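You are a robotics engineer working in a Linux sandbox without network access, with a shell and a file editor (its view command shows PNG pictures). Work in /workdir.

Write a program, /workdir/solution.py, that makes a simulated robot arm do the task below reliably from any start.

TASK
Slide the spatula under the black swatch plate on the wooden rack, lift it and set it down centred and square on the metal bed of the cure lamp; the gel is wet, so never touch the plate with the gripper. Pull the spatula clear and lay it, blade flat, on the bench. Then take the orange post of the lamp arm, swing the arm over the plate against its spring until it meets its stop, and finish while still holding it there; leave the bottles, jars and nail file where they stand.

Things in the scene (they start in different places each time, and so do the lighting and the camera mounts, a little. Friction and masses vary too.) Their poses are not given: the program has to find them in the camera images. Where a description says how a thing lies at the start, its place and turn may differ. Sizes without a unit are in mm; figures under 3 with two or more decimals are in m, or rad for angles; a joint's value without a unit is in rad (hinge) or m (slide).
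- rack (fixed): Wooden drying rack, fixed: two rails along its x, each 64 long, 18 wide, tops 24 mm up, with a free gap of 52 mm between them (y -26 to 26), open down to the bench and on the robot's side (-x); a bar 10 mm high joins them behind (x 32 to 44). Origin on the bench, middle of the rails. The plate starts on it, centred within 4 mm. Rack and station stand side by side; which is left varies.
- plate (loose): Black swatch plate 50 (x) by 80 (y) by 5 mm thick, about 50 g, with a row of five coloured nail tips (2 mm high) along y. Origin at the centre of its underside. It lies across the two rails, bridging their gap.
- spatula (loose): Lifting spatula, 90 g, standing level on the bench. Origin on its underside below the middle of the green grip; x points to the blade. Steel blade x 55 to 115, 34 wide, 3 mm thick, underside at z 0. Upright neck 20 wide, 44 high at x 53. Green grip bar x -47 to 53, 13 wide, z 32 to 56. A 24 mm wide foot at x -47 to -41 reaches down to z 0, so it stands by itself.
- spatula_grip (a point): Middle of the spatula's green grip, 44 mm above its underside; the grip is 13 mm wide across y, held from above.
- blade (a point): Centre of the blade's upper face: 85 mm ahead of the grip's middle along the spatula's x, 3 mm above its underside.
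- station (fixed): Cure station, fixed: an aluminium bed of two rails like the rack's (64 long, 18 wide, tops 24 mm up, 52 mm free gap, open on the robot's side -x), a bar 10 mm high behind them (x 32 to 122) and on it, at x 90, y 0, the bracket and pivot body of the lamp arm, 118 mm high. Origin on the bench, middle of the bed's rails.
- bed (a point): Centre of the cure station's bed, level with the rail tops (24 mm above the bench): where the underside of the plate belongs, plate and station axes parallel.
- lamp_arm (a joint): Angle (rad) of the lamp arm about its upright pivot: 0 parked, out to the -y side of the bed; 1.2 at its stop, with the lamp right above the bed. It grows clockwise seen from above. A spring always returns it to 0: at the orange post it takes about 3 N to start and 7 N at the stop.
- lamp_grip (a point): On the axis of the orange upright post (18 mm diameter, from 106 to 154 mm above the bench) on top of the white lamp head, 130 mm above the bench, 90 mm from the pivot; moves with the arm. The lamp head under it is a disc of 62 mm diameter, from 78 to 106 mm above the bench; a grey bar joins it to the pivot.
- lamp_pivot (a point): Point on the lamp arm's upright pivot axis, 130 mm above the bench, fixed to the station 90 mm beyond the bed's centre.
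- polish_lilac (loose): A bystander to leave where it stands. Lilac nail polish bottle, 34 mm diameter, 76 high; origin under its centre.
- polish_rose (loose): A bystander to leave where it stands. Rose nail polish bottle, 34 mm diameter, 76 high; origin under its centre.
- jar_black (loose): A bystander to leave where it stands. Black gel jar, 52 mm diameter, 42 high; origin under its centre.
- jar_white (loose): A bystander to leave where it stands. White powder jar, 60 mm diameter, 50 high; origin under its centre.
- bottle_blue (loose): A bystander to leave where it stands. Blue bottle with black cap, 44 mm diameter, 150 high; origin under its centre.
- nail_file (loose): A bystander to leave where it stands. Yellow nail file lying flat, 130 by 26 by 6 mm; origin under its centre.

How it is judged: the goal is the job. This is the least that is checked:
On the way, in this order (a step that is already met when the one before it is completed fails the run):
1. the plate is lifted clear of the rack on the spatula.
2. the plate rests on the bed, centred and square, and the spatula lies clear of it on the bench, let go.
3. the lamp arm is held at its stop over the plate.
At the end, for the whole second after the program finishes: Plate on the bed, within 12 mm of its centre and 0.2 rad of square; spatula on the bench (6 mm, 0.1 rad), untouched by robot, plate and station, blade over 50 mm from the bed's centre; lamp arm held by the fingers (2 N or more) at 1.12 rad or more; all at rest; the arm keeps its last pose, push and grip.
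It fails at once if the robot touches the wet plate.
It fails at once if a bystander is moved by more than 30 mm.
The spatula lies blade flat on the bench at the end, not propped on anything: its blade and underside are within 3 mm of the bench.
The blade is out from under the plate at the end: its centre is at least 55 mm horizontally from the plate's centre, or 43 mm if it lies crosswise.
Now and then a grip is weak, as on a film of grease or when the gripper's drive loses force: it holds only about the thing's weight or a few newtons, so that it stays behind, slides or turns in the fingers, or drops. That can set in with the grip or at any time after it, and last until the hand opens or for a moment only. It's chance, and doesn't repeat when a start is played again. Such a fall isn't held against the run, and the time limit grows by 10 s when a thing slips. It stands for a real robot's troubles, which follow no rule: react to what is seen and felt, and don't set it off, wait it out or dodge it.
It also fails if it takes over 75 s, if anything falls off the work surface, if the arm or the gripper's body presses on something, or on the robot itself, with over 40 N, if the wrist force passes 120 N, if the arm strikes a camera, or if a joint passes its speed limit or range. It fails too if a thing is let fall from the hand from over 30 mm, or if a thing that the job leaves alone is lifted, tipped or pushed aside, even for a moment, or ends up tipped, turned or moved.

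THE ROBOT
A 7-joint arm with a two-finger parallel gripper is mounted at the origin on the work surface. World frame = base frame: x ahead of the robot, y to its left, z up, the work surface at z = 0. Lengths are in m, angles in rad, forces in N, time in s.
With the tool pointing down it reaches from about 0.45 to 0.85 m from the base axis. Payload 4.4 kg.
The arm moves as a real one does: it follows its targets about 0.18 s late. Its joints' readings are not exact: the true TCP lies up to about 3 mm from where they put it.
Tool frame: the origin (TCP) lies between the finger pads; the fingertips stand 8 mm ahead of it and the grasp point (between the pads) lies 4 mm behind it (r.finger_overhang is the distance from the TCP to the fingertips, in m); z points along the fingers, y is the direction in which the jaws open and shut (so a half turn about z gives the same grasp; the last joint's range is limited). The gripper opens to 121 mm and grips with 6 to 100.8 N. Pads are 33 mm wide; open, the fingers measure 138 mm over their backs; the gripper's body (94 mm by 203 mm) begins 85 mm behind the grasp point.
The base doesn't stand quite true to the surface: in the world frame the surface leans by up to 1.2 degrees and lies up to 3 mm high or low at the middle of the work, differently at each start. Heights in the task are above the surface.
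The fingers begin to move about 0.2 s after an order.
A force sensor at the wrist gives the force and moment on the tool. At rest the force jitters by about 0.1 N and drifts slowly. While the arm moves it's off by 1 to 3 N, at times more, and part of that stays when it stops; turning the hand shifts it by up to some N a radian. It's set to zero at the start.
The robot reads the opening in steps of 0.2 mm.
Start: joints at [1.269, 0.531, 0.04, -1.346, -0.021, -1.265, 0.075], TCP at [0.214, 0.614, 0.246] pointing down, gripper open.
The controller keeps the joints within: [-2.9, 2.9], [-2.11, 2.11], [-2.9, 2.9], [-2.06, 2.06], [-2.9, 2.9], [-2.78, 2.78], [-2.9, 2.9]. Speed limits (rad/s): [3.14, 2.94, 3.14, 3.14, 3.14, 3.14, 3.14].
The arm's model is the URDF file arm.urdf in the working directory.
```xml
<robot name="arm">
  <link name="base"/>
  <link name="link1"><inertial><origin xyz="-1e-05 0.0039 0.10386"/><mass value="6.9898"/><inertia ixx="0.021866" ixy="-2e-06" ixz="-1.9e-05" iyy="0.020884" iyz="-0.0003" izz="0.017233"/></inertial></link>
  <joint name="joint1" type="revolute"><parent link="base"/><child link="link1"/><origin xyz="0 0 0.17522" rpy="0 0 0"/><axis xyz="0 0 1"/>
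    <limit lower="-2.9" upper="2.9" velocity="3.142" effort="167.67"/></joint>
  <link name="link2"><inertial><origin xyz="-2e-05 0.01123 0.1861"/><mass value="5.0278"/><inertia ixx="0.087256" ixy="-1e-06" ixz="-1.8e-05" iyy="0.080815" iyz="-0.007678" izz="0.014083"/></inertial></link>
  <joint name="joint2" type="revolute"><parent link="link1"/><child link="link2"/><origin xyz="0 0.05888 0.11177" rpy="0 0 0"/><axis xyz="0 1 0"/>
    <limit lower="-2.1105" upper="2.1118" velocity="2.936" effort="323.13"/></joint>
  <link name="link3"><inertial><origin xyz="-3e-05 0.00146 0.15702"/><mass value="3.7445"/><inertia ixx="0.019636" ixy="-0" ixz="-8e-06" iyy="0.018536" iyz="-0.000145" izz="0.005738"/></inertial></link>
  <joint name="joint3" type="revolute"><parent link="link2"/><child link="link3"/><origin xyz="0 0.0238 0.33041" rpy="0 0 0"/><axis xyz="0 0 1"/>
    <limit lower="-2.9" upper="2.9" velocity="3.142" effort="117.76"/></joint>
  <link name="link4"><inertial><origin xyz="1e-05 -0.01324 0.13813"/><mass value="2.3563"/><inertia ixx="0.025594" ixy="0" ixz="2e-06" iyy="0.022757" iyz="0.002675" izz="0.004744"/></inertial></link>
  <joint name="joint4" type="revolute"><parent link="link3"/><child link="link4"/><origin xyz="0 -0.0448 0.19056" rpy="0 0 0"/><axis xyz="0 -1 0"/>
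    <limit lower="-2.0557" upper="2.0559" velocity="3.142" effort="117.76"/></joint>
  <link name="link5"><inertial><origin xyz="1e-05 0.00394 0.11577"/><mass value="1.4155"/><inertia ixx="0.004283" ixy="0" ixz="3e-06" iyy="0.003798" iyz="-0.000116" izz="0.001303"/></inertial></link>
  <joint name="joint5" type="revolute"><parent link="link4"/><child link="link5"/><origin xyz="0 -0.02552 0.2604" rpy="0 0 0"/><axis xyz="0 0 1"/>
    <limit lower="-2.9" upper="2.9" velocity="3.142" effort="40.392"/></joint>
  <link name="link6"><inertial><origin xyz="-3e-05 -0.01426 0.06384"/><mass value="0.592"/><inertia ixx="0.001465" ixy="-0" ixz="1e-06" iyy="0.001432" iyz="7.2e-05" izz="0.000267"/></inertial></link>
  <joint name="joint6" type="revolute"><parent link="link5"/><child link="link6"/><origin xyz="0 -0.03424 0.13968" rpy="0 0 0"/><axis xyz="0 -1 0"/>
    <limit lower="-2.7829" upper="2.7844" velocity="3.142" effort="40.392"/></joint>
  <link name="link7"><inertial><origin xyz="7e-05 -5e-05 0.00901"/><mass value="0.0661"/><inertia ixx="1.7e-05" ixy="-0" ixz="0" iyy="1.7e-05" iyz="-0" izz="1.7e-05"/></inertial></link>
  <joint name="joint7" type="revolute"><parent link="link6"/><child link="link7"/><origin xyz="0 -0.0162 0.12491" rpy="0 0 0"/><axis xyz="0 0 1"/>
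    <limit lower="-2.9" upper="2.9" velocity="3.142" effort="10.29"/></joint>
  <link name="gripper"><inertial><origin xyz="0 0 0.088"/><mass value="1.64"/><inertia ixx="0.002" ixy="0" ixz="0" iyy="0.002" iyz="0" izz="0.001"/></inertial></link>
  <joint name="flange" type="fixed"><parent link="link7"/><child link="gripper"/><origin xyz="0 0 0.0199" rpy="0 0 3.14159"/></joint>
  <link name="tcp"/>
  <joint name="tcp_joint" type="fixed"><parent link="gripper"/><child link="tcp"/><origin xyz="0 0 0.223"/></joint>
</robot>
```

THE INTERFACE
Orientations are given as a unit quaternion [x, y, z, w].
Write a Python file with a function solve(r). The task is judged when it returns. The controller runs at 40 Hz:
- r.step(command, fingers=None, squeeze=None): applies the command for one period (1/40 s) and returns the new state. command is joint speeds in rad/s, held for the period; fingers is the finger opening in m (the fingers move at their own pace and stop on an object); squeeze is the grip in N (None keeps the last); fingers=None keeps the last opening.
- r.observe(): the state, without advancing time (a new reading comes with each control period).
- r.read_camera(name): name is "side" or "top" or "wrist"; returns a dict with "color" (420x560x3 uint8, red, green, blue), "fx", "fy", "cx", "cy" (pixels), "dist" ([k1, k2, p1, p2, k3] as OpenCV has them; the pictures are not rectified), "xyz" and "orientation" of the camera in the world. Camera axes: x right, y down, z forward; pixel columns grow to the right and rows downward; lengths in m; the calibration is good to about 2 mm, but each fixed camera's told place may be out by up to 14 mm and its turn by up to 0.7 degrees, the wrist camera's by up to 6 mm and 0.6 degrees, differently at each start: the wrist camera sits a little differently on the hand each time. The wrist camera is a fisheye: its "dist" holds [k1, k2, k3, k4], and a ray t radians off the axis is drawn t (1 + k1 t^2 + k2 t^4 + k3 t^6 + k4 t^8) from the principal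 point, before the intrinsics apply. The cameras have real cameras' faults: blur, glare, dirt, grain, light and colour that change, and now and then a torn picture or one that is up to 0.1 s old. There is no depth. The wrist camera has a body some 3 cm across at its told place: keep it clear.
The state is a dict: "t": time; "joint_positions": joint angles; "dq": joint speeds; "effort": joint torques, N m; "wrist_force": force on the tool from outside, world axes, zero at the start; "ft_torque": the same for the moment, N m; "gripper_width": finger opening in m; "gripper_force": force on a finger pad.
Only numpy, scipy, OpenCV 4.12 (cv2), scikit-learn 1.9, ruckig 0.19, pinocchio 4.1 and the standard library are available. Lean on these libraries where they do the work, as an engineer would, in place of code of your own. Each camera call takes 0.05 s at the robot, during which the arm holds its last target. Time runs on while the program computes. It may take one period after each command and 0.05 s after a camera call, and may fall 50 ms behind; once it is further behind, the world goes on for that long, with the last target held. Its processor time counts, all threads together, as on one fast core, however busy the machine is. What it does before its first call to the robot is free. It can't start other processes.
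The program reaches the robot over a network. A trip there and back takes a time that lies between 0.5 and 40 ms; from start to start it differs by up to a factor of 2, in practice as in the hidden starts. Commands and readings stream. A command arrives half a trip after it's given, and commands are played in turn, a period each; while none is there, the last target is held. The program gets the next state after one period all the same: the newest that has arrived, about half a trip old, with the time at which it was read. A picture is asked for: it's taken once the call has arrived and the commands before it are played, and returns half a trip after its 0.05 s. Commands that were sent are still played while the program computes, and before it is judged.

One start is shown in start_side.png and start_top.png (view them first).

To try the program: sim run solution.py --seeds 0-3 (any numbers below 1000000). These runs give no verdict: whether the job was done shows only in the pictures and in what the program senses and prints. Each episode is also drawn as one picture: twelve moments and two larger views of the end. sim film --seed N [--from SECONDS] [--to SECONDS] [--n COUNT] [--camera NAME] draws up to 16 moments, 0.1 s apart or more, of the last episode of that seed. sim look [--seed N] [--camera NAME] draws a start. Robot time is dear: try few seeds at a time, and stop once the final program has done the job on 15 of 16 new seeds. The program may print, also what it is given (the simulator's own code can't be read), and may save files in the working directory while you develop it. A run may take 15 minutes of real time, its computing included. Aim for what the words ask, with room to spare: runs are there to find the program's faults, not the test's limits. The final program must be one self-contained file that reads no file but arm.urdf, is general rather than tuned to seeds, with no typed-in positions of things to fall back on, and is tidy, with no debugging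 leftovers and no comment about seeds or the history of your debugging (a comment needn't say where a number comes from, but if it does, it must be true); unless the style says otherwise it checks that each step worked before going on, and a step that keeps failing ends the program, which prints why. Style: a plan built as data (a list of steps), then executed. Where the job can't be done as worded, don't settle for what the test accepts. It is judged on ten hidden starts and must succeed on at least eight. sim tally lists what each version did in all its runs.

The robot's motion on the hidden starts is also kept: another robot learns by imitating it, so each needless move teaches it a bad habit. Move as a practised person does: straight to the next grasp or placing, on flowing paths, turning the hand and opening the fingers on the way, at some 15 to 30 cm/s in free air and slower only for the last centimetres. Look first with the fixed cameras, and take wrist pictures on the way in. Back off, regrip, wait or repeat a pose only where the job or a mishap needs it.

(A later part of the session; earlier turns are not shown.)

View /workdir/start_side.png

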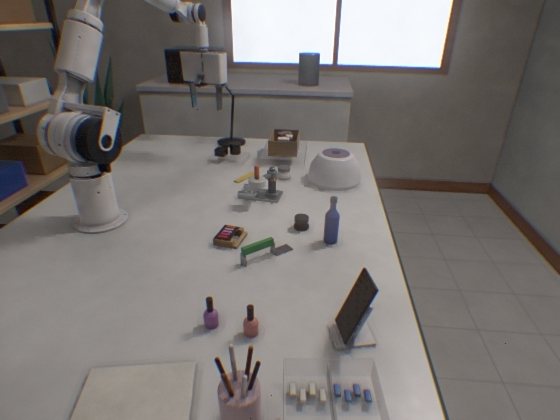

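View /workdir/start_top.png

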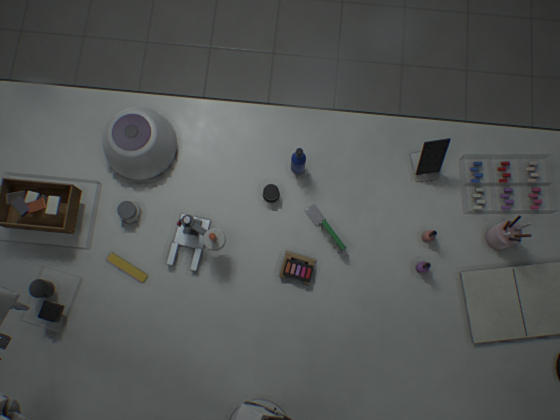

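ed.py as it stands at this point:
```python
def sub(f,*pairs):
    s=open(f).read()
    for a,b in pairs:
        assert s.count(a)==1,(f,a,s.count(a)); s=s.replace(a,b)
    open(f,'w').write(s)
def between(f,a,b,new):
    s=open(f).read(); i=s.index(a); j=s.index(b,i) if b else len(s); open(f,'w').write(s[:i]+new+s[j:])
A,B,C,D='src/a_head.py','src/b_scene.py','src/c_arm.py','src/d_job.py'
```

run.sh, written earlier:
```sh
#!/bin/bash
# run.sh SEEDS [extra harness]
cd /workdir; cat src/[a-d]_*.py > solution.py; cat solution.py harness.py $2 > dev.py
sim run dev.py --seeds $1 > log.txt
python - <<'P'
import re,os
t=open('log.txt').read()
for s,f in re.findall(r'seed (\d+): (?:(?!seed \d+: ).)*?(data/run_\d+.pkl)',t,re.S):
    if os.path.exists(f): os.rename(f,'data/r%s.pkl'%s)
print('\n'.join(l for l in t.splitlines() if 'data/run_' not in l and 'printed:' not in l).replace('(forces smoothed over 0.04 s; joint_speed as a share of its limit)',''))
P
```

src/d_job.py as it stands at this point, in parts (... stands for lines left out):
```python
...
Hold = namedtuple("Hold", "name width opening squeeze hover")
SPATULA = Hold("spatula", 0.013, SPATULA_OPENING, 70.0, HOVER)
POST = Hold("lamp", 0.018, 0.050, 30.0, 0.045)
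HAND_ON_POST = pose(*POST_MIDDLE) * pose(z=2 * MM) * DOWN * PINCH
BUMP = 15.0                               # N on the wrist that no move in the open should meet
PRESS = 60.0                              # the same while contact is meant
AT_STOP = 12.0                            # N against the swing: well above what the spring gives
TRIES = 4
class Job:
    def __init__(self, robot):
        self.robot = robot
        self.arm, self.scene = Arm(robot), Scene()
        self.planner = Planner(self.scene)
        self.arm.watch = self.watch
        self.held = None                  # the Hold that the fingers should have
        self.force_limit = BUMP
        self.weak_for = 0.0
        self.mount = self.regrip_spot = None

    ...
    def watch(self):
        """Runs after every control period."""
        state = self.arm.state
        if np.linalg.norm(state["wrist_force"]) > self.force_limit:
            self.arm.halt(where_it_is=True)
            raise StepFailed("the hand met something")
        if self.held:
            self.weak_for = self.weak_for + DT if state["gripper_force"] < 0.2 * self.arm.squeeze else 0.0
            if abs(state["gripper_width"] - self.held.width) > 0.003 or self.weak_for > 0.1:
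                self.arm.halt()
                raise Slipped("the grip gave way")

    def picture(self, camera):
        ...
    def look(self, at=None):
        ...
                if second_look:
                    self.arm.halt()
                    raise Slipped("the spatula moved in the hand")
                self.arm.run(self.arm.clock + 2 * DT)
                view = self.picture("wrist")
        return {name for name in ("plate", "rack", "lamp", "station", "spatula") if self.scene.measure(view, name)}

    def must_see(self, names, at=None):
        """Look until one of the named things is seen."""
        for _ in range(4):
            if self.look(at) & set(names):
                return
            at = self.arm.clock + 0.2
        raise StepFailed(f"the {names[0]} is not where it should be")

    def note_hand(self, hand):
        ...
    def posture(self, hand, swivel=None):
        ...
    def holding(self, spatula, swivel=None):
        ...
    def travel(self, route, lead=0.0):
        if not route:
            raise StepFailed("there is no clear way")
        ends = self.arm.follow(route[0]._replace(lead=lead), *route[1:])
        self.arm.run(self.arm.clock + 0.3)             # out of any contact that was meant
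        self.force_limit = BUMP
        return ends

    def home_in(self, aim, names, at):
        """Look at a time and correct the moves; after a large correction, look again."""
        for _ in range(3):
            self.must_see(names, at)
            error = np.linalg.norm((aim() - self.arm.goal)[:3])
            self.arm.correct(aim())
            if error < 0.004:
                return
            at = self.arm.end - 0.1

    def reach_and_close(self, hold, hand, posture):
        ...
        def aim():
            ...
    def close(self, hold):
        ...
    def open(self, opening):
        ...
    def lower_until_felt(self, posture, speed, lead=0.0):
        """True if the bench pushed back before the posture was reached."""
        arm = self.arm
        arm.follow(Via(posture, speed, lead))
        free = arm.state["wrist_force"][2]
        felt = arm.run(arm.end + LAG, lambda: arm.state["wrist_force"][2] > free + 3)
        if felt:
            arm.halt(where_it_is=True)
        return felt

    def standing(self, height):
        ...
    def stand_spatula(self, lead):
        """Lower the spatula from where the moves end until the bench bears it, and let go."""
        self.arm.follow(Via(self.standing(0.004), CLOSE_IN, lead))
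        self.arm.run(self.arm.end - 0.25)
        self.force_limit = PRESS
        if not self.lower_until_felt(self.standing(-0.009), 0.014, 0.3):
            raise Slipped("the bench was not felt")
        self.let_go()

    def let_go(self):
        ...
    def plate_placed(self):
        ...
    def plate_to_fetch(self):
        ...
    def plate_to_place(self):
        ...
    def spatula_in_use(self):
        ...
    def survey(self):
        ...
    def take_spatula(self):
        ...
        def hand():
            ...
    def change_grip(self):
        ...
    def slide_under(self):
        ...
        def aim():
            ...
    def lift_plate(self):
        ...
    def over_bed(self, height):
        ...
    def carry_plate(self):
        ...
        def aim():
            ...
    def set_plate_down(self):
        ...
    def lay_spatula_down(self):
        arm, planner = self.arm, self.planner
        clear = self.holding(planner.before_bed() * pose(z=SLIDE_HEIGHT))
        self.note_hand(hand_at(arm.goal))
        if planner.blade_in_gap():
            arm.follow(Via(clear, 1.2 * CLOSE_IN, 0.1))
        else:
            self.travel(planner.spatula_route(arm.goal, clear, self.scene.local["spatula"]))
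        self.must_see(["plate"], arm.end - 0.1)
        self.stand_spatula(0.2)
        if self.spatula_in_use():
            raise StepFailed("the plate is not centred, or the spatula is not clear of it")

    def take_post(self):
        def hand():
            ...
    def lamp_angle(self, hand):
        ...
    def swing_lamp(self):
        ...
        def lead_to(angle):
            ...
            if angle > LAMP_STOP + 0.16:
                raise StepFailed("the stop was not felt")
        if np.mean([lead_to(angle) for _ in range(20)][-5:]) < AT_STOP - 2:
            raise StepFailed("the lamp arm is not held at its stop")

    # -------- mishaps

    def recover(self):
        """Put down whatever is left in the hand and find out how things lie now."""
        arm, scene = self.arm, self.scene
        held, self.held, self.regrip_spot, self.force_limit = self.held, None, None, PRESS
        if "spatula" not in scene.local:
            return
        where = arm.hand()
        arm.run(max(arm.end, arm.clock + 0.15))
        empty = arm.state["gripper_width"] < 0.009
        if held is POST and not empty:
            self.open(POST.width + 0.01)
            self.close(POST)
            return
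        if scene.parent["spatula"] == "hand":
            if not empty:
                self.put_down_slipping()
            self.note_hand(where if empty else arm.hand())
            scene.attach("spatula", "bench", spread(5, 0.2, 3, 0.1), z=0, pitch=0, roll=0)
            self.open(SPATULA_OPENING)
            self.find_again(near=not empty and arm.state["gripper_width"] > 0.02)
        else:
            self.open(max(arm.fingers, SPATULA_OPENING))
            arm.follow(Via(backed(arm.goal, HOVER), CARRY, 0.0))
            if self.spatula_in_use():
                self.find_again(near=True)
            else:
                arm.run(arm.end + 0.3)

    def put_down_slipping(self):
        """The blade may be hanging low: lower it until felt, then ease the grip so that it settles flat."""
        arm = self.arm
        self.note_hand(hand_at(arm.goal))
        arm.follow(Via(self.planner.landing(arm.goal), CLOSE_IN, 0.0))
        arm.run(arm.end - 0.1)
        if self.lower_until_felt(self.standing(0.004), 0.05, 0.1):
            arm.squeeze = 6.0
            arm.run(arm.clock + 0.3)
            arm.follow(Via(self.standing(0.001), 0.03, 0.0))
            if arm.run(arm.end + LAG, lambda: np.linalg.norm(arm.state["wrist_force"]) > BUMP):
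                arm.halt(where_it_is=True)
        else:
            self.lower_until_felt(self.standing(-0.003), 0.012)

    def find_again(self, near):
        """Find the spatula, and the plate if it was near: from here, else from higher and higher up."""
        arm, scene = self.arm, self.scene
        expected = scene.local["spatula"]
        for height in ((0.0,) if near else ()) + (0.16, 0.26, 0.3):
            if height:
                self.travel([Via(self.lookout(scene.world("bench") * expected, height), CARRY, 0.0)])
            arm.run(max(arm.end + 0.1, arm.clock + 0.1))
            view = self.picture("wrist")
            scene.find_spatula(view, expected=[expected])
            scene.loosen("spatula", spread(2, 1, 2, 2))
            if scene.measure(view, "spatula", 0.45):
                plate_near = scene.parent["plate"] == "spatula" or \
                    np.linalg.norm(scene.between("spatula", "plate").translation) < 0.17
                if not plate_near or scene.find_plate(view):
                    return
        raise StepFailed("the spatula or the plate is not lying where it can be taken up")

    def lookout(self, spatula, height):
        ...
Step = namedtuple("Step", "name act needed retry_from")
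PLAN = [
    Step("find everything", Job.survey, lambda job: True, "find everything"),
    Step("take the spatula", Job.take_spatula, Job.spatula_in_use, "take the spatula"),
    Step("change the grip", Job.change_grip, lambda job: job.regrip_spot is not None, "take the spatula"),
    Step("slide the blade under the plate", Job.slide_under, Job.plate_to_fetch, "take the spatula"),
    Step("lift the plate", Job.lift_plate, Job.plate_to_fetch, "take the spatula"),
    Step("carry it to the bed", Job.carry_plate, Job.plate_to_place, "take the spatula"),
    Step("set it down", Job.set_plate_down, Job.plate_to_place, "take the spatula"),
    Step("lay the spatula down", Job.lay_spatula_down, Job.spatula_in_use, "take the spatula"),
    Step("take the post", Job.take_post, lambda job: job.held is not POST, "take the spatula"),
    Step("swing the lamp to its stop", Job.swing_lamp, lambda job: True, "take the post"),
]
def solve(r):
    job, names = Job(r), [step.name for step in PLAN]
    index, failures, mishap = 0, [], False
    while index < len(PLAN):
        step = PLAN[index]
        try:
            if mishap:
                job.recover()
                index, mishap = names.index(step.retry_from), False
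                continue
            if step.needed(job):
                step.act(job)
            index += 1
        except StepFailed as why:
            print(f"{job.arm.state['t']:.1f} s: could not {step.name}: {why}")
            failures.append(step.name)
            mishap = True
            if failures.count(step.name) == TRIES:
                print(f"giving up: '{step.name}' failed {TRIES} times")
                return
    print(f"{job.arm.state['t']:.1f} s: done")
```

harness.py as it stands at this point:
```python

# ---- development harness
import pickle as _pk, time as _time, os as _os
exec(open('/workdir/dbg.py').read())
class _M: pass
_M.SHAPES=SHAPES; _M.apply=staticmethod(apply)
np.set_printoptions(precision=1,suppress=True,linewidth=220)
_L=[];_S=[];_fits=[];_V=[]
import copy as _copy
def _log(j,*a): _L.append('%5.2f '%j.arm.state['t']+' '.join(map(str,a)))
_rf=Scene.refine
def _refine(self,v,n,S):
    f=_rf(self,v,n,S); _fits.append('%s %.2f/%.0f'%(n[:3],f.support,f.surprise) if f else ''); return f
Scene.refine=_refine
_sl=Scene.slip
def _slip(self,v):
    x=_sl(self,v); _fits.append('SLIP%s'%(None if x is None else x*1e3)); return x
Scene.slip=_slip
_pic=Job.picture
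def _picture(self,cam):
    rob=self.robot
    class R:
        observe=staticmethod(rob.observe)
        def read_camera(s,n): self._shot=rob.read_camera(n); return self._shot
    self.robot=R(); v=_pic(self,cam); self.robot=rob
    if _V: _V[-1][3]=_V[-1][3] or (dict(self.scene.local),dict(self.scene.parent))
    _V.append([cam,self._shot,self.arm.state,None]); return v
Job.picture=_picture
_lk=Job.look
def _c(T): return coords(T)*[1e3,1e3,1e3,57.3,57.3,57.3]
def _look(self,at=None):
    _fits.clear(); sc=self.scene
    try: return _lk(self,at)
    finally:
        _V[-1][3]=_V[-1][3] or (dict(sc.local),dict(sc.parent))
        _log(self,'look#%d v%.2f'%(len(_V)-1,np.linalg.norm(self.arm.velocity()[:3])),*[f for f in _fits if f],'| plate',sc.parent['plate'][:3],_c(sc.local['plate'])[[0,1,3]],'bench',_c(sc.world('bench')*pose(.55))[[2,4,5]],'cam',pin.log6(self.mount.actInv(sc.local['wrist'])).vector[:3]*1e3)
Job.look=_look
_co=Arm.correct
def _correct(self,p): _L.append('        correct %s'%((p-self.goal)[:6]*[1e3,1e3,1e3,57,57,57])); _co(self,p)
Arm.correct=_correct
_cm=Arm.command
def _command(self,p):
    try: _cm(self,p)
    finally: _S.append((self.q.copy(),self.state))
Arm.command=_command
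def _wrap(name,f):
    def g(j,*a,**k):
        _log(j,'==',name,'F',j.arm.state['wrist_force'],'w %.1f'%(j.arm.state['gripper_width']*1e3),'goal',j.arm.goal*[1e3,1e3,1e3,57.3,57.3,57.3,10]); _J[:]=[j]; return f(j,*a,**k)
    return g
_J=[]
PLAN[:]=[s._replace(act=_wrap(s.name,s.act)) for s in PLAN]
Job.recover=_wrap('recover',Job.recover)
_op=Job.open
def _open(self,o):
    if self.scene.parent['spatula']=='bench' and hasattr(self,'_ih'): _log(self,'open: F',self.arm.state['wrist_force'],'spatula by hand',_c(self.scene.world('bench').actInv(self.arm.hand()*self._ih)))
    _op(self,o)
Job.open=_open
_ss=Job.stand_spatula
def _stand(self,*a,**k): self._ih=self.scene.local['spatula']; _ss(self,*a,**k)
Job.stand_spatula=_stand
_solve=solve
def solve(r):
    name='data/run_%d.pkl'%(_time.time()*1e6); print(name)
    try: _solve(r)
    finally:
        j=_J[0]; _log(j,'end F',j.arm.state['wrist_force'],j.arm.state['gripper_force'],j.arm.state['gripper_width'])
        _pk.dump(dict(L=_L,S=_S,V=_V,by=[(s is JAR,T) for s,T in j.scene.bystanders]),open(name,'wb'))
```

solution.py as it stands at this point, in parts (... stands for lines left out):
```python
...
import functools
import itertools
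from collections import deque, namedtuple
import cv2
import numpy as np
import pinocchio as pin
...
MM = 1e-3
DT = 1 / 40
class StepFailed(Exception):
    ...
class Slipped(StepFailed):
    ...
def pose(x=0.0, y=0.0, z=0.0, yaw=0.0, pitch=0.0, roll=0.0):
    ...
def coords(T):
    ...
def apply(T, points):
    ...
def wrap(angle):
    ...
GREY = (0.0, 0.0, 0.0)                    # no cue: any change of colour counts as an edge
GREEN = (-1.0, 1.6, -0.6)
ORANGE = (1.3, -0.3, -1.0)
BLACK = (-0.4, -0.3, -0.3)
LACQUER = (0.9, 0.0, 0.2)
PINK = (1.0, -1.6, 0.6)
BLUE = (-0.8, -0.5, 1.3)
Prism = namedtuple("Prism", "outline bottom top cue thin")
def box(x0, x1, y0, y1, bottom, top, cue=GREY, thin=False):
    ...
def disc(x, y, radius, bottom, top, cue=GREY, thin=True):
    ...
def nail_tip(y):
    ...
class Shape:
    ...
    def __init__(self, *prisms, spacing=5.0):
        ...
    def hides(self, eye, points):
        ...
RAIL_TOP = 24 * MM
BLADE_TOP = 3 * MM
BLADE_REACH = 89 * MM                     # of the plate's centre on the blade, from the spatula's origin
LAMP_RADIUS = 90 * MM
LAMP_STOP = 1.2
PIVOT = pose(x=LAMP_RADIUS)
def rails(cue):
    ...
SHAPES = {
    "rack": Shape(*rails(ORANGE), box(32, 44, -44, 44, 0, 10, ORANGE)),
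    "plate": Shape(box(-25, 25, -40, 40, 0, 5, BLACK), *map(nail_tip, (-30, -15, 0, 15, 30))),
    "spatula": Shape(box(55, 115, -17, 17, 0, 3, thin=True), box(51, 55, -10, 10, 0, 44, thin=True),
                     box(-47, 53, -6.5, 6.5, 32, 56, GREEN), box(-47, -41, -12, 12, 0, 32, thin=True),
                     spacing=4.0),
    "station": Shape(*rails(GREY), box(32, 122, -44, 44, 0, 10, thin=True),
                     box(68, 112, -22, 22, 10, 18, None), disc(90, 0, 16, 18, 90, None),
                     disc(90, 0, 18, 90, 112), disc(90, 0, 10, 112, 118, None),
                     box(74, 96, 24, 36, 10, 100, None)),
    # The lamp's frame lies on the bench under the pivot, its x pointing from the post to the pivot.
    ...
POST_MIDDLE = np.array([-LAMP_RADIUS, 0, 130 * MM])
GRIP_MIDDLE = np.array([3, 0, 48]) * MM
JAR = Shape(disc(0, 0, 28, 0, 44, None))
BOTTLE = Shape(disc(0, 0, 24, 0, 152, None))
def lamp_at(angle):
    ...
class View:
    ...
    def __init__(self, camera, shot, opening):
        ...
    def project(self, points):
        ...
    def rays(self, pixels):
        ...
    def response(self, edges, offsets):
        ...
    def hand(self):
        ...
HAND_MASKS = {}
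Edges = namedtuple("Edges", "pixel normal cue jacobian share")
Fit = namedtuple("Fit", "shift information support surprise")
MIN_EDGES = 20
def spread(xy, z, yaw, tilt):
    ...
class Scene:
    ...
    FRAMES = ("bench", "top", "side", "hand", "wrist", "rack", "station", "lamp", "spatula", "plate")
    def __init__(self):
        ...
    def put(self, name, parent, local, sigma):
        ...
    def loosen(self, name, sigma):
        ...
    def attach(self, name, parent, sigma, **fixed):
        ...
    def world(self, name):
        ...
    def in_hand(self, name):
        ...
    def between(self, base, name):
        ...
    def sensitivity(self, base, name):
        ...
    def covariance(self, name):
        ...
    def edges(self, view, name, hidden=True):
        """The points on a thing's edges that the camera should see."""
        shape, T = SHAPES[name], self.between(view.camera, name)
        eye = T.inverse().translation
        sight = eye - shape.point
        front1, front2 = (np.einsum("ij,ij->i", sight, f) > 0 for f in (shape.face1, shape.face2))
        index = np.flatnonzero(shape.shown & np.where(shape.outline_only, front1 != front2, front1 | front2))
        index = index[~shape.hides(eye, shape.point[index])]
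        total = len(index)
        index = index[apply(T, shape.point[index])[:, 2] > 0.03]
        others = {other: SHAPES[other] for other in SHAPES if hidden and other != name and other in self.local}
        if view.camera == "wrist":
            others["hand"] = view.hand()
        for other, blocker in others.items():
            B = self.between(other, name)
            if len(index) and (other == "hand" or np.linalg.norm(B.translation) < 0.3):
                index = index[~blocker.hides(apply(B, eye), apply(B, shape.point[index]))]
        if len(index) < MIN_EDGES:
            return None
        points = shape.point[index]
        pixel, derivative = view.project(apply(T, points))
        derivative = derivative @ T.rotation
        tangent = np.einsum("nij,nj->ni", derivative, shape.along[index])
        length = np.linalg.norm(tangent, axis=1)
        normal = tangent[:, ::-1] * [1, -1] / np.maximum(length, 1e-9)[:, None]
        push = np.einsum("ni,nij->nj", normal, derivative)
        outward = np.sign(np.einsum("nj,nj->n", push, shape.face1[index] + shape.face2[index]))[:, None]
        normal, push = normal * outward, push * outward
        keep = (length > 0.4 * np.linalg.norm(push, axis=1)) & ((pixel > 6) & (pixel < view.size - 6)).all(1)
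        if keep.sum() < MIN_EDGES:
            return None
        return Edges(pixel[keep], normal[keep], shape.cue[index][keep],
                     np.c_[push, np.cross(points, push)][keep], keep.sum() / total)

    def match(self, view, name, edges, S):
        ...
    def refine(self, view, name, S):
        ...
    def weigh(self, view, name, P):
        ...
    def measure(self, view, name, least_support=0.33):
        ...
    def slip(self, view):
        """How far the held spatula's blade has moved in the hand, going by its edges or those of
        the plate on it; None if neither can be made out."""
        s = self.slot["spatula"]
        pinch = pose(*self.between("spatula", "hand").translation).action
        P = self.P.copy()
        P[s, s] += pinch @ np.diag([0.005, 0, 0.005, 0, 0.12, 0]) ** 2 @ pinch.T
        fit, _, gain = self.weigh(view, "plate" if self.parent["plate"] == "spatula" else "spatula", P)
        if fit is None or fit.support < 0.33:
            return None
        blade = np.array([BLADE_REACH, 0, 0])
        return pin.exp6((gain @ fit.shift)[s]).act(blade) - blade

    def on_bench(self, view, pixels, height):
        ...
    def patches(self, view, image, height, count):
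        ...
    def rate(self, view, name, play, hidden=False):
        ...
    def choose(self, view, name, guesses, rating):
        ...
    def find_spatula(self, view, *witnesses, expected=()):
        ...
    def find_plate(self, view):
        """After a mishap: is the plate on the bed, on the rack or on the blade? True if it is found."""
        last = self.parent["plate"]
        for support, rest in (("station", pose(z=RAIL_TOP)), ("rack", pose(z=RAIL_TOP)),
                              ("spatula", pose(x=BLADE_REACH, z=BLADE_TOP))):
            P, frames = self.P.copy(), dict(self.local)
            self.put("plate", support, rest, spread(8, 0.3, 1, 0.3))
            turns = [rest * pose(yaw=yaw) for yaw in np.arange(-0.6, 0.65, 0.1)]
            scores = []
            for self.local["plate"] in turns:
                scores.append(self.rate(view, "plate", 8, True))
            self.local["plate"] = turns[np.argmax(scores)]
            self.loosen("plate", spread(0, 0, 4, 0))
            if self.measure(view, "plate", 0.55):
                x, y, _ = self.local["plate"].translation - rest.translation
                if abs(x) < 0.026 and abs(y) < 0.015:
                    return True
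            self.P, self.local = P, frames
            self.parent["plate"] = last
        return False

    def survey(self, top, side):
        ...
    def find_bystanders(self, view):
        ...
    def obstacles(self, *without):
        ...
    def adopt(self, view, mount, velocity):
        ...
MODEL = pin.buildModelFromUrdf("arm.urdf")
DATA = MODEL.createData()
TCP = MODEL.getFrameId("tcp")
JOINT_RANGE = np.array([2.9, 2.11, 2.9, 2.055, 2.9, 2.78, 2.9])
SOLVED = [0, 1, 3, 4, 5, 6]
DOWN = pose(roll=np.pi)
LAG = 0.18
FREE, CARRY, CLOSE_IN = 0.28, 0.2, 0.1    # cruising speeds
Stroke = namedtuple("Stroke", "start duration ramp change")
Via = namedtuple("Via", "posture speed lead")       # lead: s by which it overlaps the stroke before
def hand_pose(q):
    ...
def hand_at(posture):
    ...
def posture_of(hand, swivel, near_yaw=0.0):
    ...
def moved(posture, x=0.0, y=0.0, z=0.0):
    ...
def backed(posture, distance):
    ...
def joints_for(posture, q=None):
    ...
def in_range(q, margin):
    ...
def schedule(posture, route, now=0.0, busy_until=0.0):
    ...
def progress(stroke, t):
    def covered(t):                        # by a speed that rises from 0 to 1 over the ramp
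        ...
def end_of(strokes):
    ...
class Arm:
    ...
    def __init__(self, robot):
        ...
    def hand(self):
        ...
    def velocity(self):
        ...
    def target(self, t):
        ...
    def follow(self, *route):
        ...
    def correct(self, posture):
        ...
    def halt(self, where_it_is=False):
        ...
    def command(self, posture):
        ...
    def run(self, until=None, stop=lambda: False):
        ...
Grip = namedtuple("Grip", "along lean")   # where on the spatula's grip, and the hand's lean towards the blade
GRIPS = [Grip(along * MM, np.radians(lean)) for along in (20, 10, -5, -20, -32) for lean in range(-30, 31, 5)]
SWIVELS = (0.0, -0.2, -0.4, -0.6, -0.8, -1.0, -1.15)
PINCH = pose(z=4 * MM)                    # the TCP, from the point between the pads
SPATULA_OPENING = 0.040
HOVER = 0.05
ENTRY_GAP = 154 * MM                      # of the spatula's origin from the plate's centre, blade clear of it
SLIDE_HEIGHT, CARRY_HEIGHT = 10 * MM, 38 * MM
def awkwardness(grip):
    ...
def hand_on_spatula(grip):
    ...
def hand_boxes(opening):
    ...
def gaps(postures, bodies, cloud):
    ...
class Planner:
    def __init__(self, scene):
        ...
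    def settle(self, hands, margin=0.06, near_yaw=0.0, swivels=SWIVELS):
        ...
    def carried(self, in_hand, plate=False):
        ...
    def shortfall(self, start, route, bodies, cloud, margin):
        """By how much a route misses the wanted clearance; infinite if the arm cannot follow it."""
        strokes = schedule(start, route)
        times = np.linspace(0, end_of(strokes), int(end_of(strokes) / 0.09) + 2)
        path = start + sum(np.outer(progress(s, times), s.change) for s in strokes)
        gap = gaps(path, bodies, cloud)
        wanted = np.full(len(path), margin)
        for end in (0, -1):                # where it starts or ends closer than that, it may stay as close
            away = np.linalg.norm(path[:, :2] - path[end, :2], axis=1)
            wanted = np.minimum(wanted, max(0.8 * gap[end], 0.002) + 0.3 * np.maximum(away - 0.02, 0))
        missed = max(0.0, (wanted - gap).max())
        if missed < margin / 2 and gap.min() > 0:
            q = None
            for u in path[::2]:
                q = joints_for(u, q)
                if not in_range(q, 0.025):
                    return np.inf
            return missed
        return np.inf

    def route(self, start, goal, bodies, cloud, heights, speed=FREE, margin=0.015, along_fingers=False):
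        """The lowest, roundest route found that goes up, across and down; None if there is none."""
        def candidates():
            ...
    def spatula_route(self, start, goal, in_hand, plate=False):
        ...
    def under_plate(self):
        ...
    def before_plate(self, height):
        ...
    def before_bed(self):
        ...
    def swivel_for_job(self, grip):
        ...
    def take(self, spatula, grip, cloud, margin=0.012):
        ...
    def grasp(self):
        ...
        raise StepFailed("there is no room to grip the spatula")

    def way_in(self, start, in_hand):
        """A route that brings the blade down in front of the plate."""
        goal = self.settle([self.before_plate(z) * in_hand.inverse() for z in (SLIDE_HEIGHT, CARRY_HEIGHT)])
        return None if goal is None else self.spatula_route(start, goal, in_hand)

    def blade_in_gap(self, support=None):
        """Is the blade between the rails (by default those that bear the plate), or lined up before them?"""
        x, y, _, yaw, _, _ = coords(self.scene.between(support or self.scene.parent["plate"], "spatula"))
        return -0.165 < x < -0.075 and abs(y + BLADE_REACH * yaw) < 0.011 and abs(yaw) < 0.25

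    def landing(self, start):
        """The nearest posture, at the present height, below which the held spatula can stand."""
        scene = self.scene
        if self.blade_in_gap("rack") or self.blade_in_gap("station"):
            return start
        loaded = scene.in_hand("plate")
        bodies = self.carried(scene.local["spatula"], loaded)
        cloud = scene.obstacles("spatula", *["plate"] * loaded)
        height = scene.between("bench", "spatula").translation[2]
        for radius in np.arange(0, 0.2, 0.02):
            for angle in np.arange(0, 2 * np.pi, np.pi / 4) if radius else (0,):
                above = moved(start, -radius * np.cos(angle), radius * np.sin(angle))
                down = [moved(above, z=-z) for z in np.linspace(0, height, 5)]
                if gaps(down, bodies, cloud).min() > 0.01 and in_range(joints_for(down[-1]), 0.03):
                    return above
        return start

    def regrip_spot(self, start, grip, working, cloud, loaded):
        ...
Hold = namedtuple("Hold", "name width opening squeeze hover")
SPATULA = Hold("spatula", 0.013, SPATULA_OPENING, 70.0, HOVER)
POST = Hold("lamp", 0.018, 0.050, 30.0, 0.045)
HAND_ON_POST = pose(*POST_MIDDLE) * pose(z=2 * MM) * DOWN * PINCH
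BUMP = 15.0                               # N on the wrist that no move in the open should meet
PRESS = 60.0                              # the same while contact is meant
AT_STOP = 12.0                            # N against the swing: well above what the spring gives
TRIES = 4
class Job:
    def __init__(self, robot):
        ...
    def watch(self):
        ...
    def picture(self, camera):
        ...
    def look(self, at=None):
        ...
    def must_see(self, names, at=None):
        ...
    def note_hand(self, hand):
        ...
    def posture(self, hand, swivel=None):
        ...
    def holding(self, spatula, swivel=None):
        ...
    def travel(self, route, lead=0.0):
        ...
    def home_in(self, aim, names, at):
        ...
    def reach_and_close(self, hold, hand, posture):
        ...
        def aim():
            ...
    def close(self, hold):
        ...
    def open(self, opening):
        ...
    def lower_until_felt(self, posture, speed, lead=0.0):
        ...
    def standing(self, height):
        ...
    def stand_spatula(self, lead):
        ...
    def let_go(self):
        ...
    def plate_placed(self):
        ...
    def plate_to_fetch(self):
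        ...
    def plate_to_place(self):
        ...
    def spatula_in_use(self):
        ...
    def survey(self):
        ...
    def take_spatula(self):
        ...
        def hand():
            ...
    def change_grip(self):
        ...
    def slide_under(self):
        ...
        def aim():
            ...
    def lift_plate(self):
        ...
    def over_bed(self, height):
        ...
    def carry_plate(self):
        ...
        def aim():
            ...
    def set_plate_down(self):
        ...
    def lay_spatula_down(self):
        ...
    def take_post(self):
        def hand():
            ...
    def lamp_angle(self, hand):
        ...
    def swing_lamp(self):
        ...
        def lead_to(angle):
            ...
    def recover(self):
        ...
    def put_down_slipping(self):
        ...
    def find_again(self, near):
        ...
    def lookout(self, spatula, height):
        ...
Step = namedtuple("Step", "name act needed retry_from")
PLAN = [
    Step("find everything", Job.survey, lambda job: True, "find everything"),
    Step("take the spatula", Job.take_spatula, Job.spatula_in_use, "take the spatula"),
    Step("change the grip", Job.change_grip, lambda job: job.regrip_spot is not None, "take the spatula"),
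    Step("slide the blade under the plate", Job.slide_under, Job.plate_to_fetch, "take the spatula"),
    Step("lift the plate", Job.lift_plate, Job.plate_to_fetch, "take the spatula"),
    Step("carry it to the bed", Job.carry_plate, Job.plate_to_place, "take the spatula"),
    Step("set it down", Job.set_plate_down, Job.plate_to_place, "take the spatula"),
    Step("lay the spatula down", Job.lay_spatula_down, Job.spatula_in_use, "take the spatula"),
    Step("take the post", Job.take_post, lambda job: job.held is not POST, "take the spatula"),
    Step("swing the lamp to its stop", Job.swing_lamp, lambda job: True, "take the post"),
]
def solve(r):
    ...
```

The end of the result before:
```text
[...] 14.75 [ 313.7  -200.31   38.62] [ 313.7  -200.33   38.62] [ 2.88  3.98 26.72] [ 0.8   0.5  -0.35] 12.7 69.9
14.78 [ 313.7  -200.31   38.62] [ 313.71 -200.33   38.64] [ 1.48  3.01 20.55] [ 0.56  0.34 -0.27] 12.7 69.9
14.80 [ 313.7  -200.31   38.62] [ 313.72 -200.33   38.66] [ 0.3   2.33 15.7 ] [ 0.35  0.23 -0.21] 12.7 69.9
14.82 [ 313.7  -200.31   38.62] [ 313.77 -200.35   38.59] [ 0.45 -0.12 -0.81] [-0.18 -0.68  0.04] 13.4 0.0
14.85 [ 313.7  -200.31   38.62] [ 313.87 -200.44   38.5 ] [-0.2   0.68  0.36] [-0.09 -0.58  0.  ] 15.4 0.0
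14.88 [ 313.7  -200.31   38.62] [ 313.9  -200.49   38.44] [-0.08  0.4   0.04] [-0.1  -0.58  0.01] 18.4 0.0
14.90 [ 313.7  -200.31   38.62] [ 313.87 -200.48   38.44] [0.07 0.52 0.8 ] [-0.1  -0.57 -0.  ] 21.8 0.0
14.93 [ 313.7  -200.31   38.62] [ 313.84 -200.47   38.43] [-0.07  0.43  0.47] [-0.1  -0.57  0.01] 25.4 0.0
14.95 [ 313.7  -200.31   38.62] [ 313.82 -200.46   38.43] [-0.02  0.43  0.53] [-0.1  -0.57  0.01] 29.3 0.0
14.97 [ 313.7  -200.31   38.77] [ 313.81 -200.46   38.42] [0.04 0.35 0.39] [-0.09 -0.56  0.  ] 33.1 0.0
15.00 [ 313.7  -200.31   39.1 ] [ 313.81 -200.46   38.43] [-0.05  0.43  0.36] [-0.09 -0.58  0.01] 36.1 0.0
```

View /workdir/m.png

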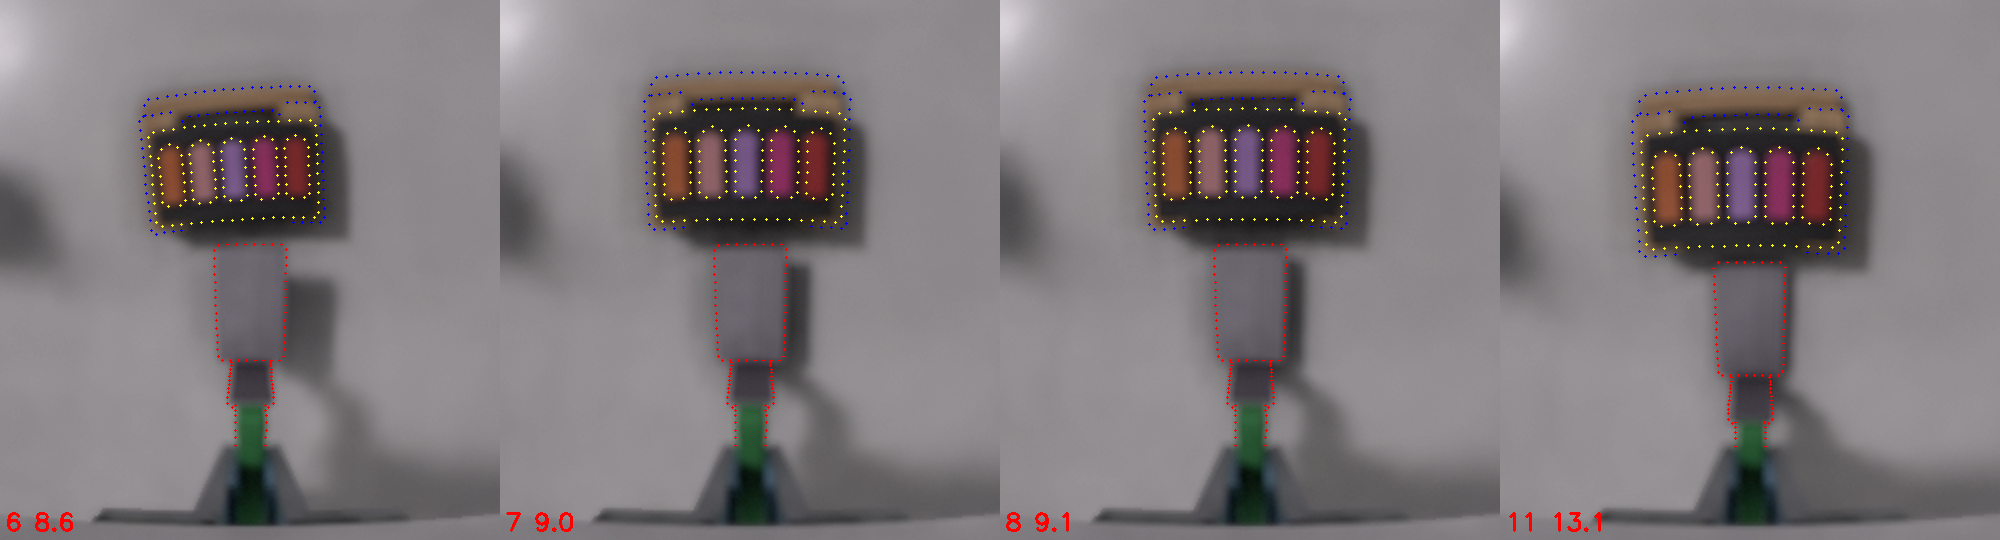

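```bash
cd /workdir; python - <<'E'
from ed import *
sub(B,('''        """How far the held spatula's blade has moved in the hand, going by its edges or those of
        the plate on it; None if neither can be made out."""''','''        """How far the held spatula's blade has slid or sunk in the hand, going by its edges or those
        of the plate on it; infinite if they cannot be made out."""'''),
('''            return None
        blade = np.array([BLADE_REACH, 0, 0])
        return pin.exp6((gain @ fit.shift)[s]).act(blade) - blade
''','''            return np.inf
        blade = np.array([BLADE_REACH, 0, 0])
        slid, _, risen = pin.exp6((gain @ fit.shift)[s]).act(blade) - blade
        return np.hypot(slid, min(risen, 0.0))
'''),
('self.measure(view, "plate", 0.55)','self.measure(view, "plate", 0.38)'))
between(C,'    def blade_in_gap','        loaded = scene.in_hand','''    def blade_in_gap(self, support=None):
        """Is the blade between the rails (by default those that bear the plate), or lined up
        so that it can come down between them?"""
        support = support or self.scene.parent["plate"]
        x, y, z, yaw, _, _ = coords(self.scene.between(support, "spatula"))
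        above_plate = self.scene.parent["plate"] == support and z > RAIL_TOP and x > 0.004 - ENTRY_GAP
        return -0.165 < x < -0.075 and abs(y + BLADE_REACH * yaw) < 0.011 and abs(yaw) < 0.25 and not above_plate

    def at_rails(self):
        return self.blade_in_gap("rack") or self.blade_in_gap("station")

    def landing(self, start):
        """The nearest posture, at the present height, below which the held spatula can stand."""
        scene = self.scene
        if self.at_rails():
            return start
''')
between(D,'    def look(','    def must_see','''    def still_in_hand(self):
        """A wrist picture that shows the spatula held as it was taken; None if two in a row do not."""
        for _ in range(2):
            view = self.picture("wrist")
            if self.scene.slip(view) < 0.009:
                return view
            self.arm.run(self.arm.clock + 2 * DT)
        return None

    def look(self, at=0.0):
        """Take a wrist picture at some time along the moves; returns the names of the things seen."""
        self.arm.run(at)
        view = self.still_in_hand() if self.scene.in_hand("spatula") else self.picture("wrist")
        if view is None:
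            self.arm.halt()
            raise Slipped("the spatula moved in the hand")
        return {name for name in ("plate", "rack", "lamp", "station", "spatula") if self.scene.measure(view, name)}

''')
sub(D,('def must_see(self, names, at=None)','def must_see(self, name, at)'),('"""Look until one of the named things is seen."""','"""Look, from a time on, until a thing is seen."""'),
('if self.look(at) & set(names):','if name in self.look(at):'),('{names[0]}','{name}'),
('def home_in(self, aim, names, at)','def home_in(self, aim, name, at)'),('self.must_see(names, at)','self.must_see(name, at)'),
('''            arm.halt(where_it_is=True)
        return felt''','''            arm.halt(where_it_is=True)
            arm.follow(Via(moved(arm.goal, z=0.0005), speed, np.inf))
        return felt'''),
('self.standing(0.004), CLOSE_IN, lead','self.standing(0.003), CLOSE_IN, lead'),
('self.standing(-0.009), 0.014, 0.3','self.standing(-0.009), 0.008, 0.3'),
('self.standing(-0.003), 0.012','self.standing(-0.003), 0.008'))
s=open(D).read()
for n in ('"spatula"','"plate"','"station"','name'): s=s.replace('['+n+'], arm.','%s, arm.'%n).replace('['+n+'], ends','%s, ends'%n)
open(D,'w').write(s)
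between(D,'    def recover','    def put_down_slipping','''    def can_go_on(self):
        """After a scare in the open: is the spatula firmly in the hand after all, as it was taken?"""
        arm, held = self.arm, self.held
        if held is not SPATULA:
            return False
        self.held, self.dropped_at = None, arm.hand()
        arm.run(max(arm.end, arm.clock + 0.15))
        self.note_hand(arm.hand())
        firm = arm.state["gripper_force"] > 0.8 * held.squeeze and abs(arm.state["gripper_width"] - held.width) < 0.001
        if firm and not self.planner.at_rails() and self.still_in_hand():
            self.held = held
        return self.held is held

    def recover(self):
        """Put down whatever is left in the hand and find out how things lie now."""
        arm, scene = self.arm, self.scene
        held, self.held, self.regrip_spot, self.force_limit = self.held, None, None, PRESS
        if "spatula" not in scene.local:
            return
        arm.run(max(arm.end, arm.clock + DT))
        empty = arm.state["gripper_width"] < 0.009
        if held is POST and not empty:
            self.open(POST.width + 0.01)
            self.close(POST)
        elif scene.in_hand("spatula"):
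            if not empty:
                self.put_down_slipping()
                empty = arm.state["gripper_width"] < 0.009
            self.let_go()
            self.find_again(near=not empty)
        else:
            self.open(max(arm.fingers, SPATULA_OPENING))
            arm.follow(Via(backed(arm.goal, HOVER), CARRY, 0.0))
            if self.plate_to_place() or self.spatula_in_use():
                self.find_again(near=True)
            else:
                arm.run(arm.end + 0.3)

''')
sub(D,('self.held, self.dropped_at = None, arm.hand()','self.held = None'),('if self.plate_to_place() or self.spatula_in_use():','if self.spatula_in_use():'),
('''            if scene.measure(view, "spatula", 0.45):
                plate_near = scene.parent["plate"] == "spatula" or \\
                    np.linalg.norm(scene.between("spatula", "plate").translation) < 0.17
                if not plate_near or scene.find_plate(view):
                    return
''','''            if scene.measure(view, "spatula", 0.4) and (not plate_involved or scene.find_plate(view)):
                return
'''),
('''        expected = scene.local["spatula"]
''','''        expected = scene.local["spatula"]
        plate_involved = self.plate_to_place() or self.planner.at_rails()
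'''),
('''            if mishap:
                job.recover()
                index, mishap = names.index(step.retry_from), False
                continue
''','''            if mishap and not (isinstance(mishap, Slipped) and job.can_go_on()):
                job.recover()
                index, mishap = names.index(step.retry_from), None
                continue
            mishap = None
'''),('mishap = 0, [], False','mishap = 0, [], None'),('mishap = True','mishap = why'))
s=open('harness.py').read()
s=s.replace("'SLIP%s'%(None if x is None else x*1e3)","'SLIP[%.1f]'%(x*1e3)").replace("def _look(self,at=None)","def _look(self,at=0.0)")
s=s.replace("    if _V: _V[-1][3]=_V[-1][3] or (dict(self.scene.local),dict(self.scene.parent))\n","").replace("    rob=self.robot\n","    rob=self.robot\n    if _V: _V[-1][3]=_V[-1][3] or (dict(self.scene.local),dict(self.scene.parent))\n")
s+='''
_fa=Job.find_again
def _find(self,*a,**k):
    _fits.clear()
    try: _fa(self,*a,**k)
    finally: _log(self,'find_again',*[f for f in _fits if f],'| spatula',_c(self.scene.local['spatula']),self.scene.parent['plate'],_c(self.scene.local['plate']))
Job.find_again=_find
'''
open('harness.py','w').write(s)
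E
grep -n "must_see\|home_in" src/d_job.py
cat > inject.py <<'E'

# ---- fault injection: the fingers go slack for a while, some time after a step begins
_solve2=solve
def solve(r):
    T=[None]
    def arm_fault(step):
        def g(j):
            if T[0] is None and step.name.startswith(FAULT[0]): T[0]=j.arm.state['t']+FAULT[1]
            return step.act(j)
        return step._replace(act=g)
    PLAN[:]=[arm_fault(s) for s in PLAN]
    class R:
        observe=staticmethod(r.observe); read_camera=staticmethod(r.read_camera); t=0
        def step(self,c,fingers=None,squeeze=None):
            if T[0] is not None and T[0]<=self.t<T[0]+FAULT[2] and fingers==0: fingers=FAULT[3]
            s=r.step(c,fingers=fingers,squeeze=squeeze); self.t=s['t']; return s
    _solve2(R())
E
inj(){ (cat inject.py; echo "FAULT=$2") > inj_tmp.py; echo "### $2"; ./run.sh $1 inj_tmp.py | grep -v "^1 run"; }; declare -f inj > inj.sh
inj 8 "('slide',0.6,0.35,0.017)"; inj 9 "('carry',0.6,0.35,0.017)"; inj 10 "('carry',0.6,0.1,0.0135)";  inj 12 "('lift',0.4,0.3,0.016)"
```

```text
65:    def must_see(self, name, at):
94:    def home_in(self, aim, name, at):
97:            self.must_see(name, at)
122:        self.home_in(aim, name, ends[-1])
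210:            self.must_see("spatula", arm.follow(Via(posture, CLOSE_IN, 0.0))[0] - 0.15)
237:            self.must_see("plate", arm.end - 0.1)
245:            self.home_in(aim, "plate", ends[-1])
255:        self.must_see("plate", arm.end - 0.1)
273:        self.home_in(aim, "station", ends[-1] + 0.15)
290:        self.must_see("plate", arm.end - 0.1)
### ('slide',0.6,0.35,0.017)
seed 8: ran (30.84 s, 0.23 s of it while the program computed)
  peaks : {'wrist_N': 12.35, 'joint_speed': 0.49}
    6.3 s: could not slide the blade under the plate: the grip gave way
    29.5 s: done
seed 8 drawn, picture: /workdir/pics/film_48_8.png
### ('carry',0.6,0.35,0.017)
seed 9: ran (29.17 s, 0.35 s of it while the program computed)
  peaks : {'wrist_N': 13.84, 'joint_speed': 0.49}
    9.8 s: could not carry it to the bed: the grip gave way
    17.4 s: could not carry it to the bed: the grip gave way
    27.9 s: done
seed 9 drawn, picture: /workdir/pics/film_49_9.png
### ('carry',0.6,0.1,0.0135)
seed 10: ran (27.02 s, 0.38 s of it while the program computed)
  peaks : {'wrist_N': 12.24, 'joint_speed': 0.5}
    10.2 s: could not carry it to the bed: the grip gave way
    25.7 s: done
seed 10 drawn, picture: /workdir/pics/film_50_10.png
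### ('lift',0.4,0.3,0.016)
seed 12: ran (33.97 s, 0.42 s of it while the program computed)
  peaks : {'wrist_N': 14.52, 'joint_speed': 0.46}
    8.1 s: could not lift the plate: the grip gave way
    12.5 s: could not slide the blade under the plate: the spatula moved in the hand
    32.7 s: done
seed 12 drawn, picture: /workdir/pics/film_51_12.png
```

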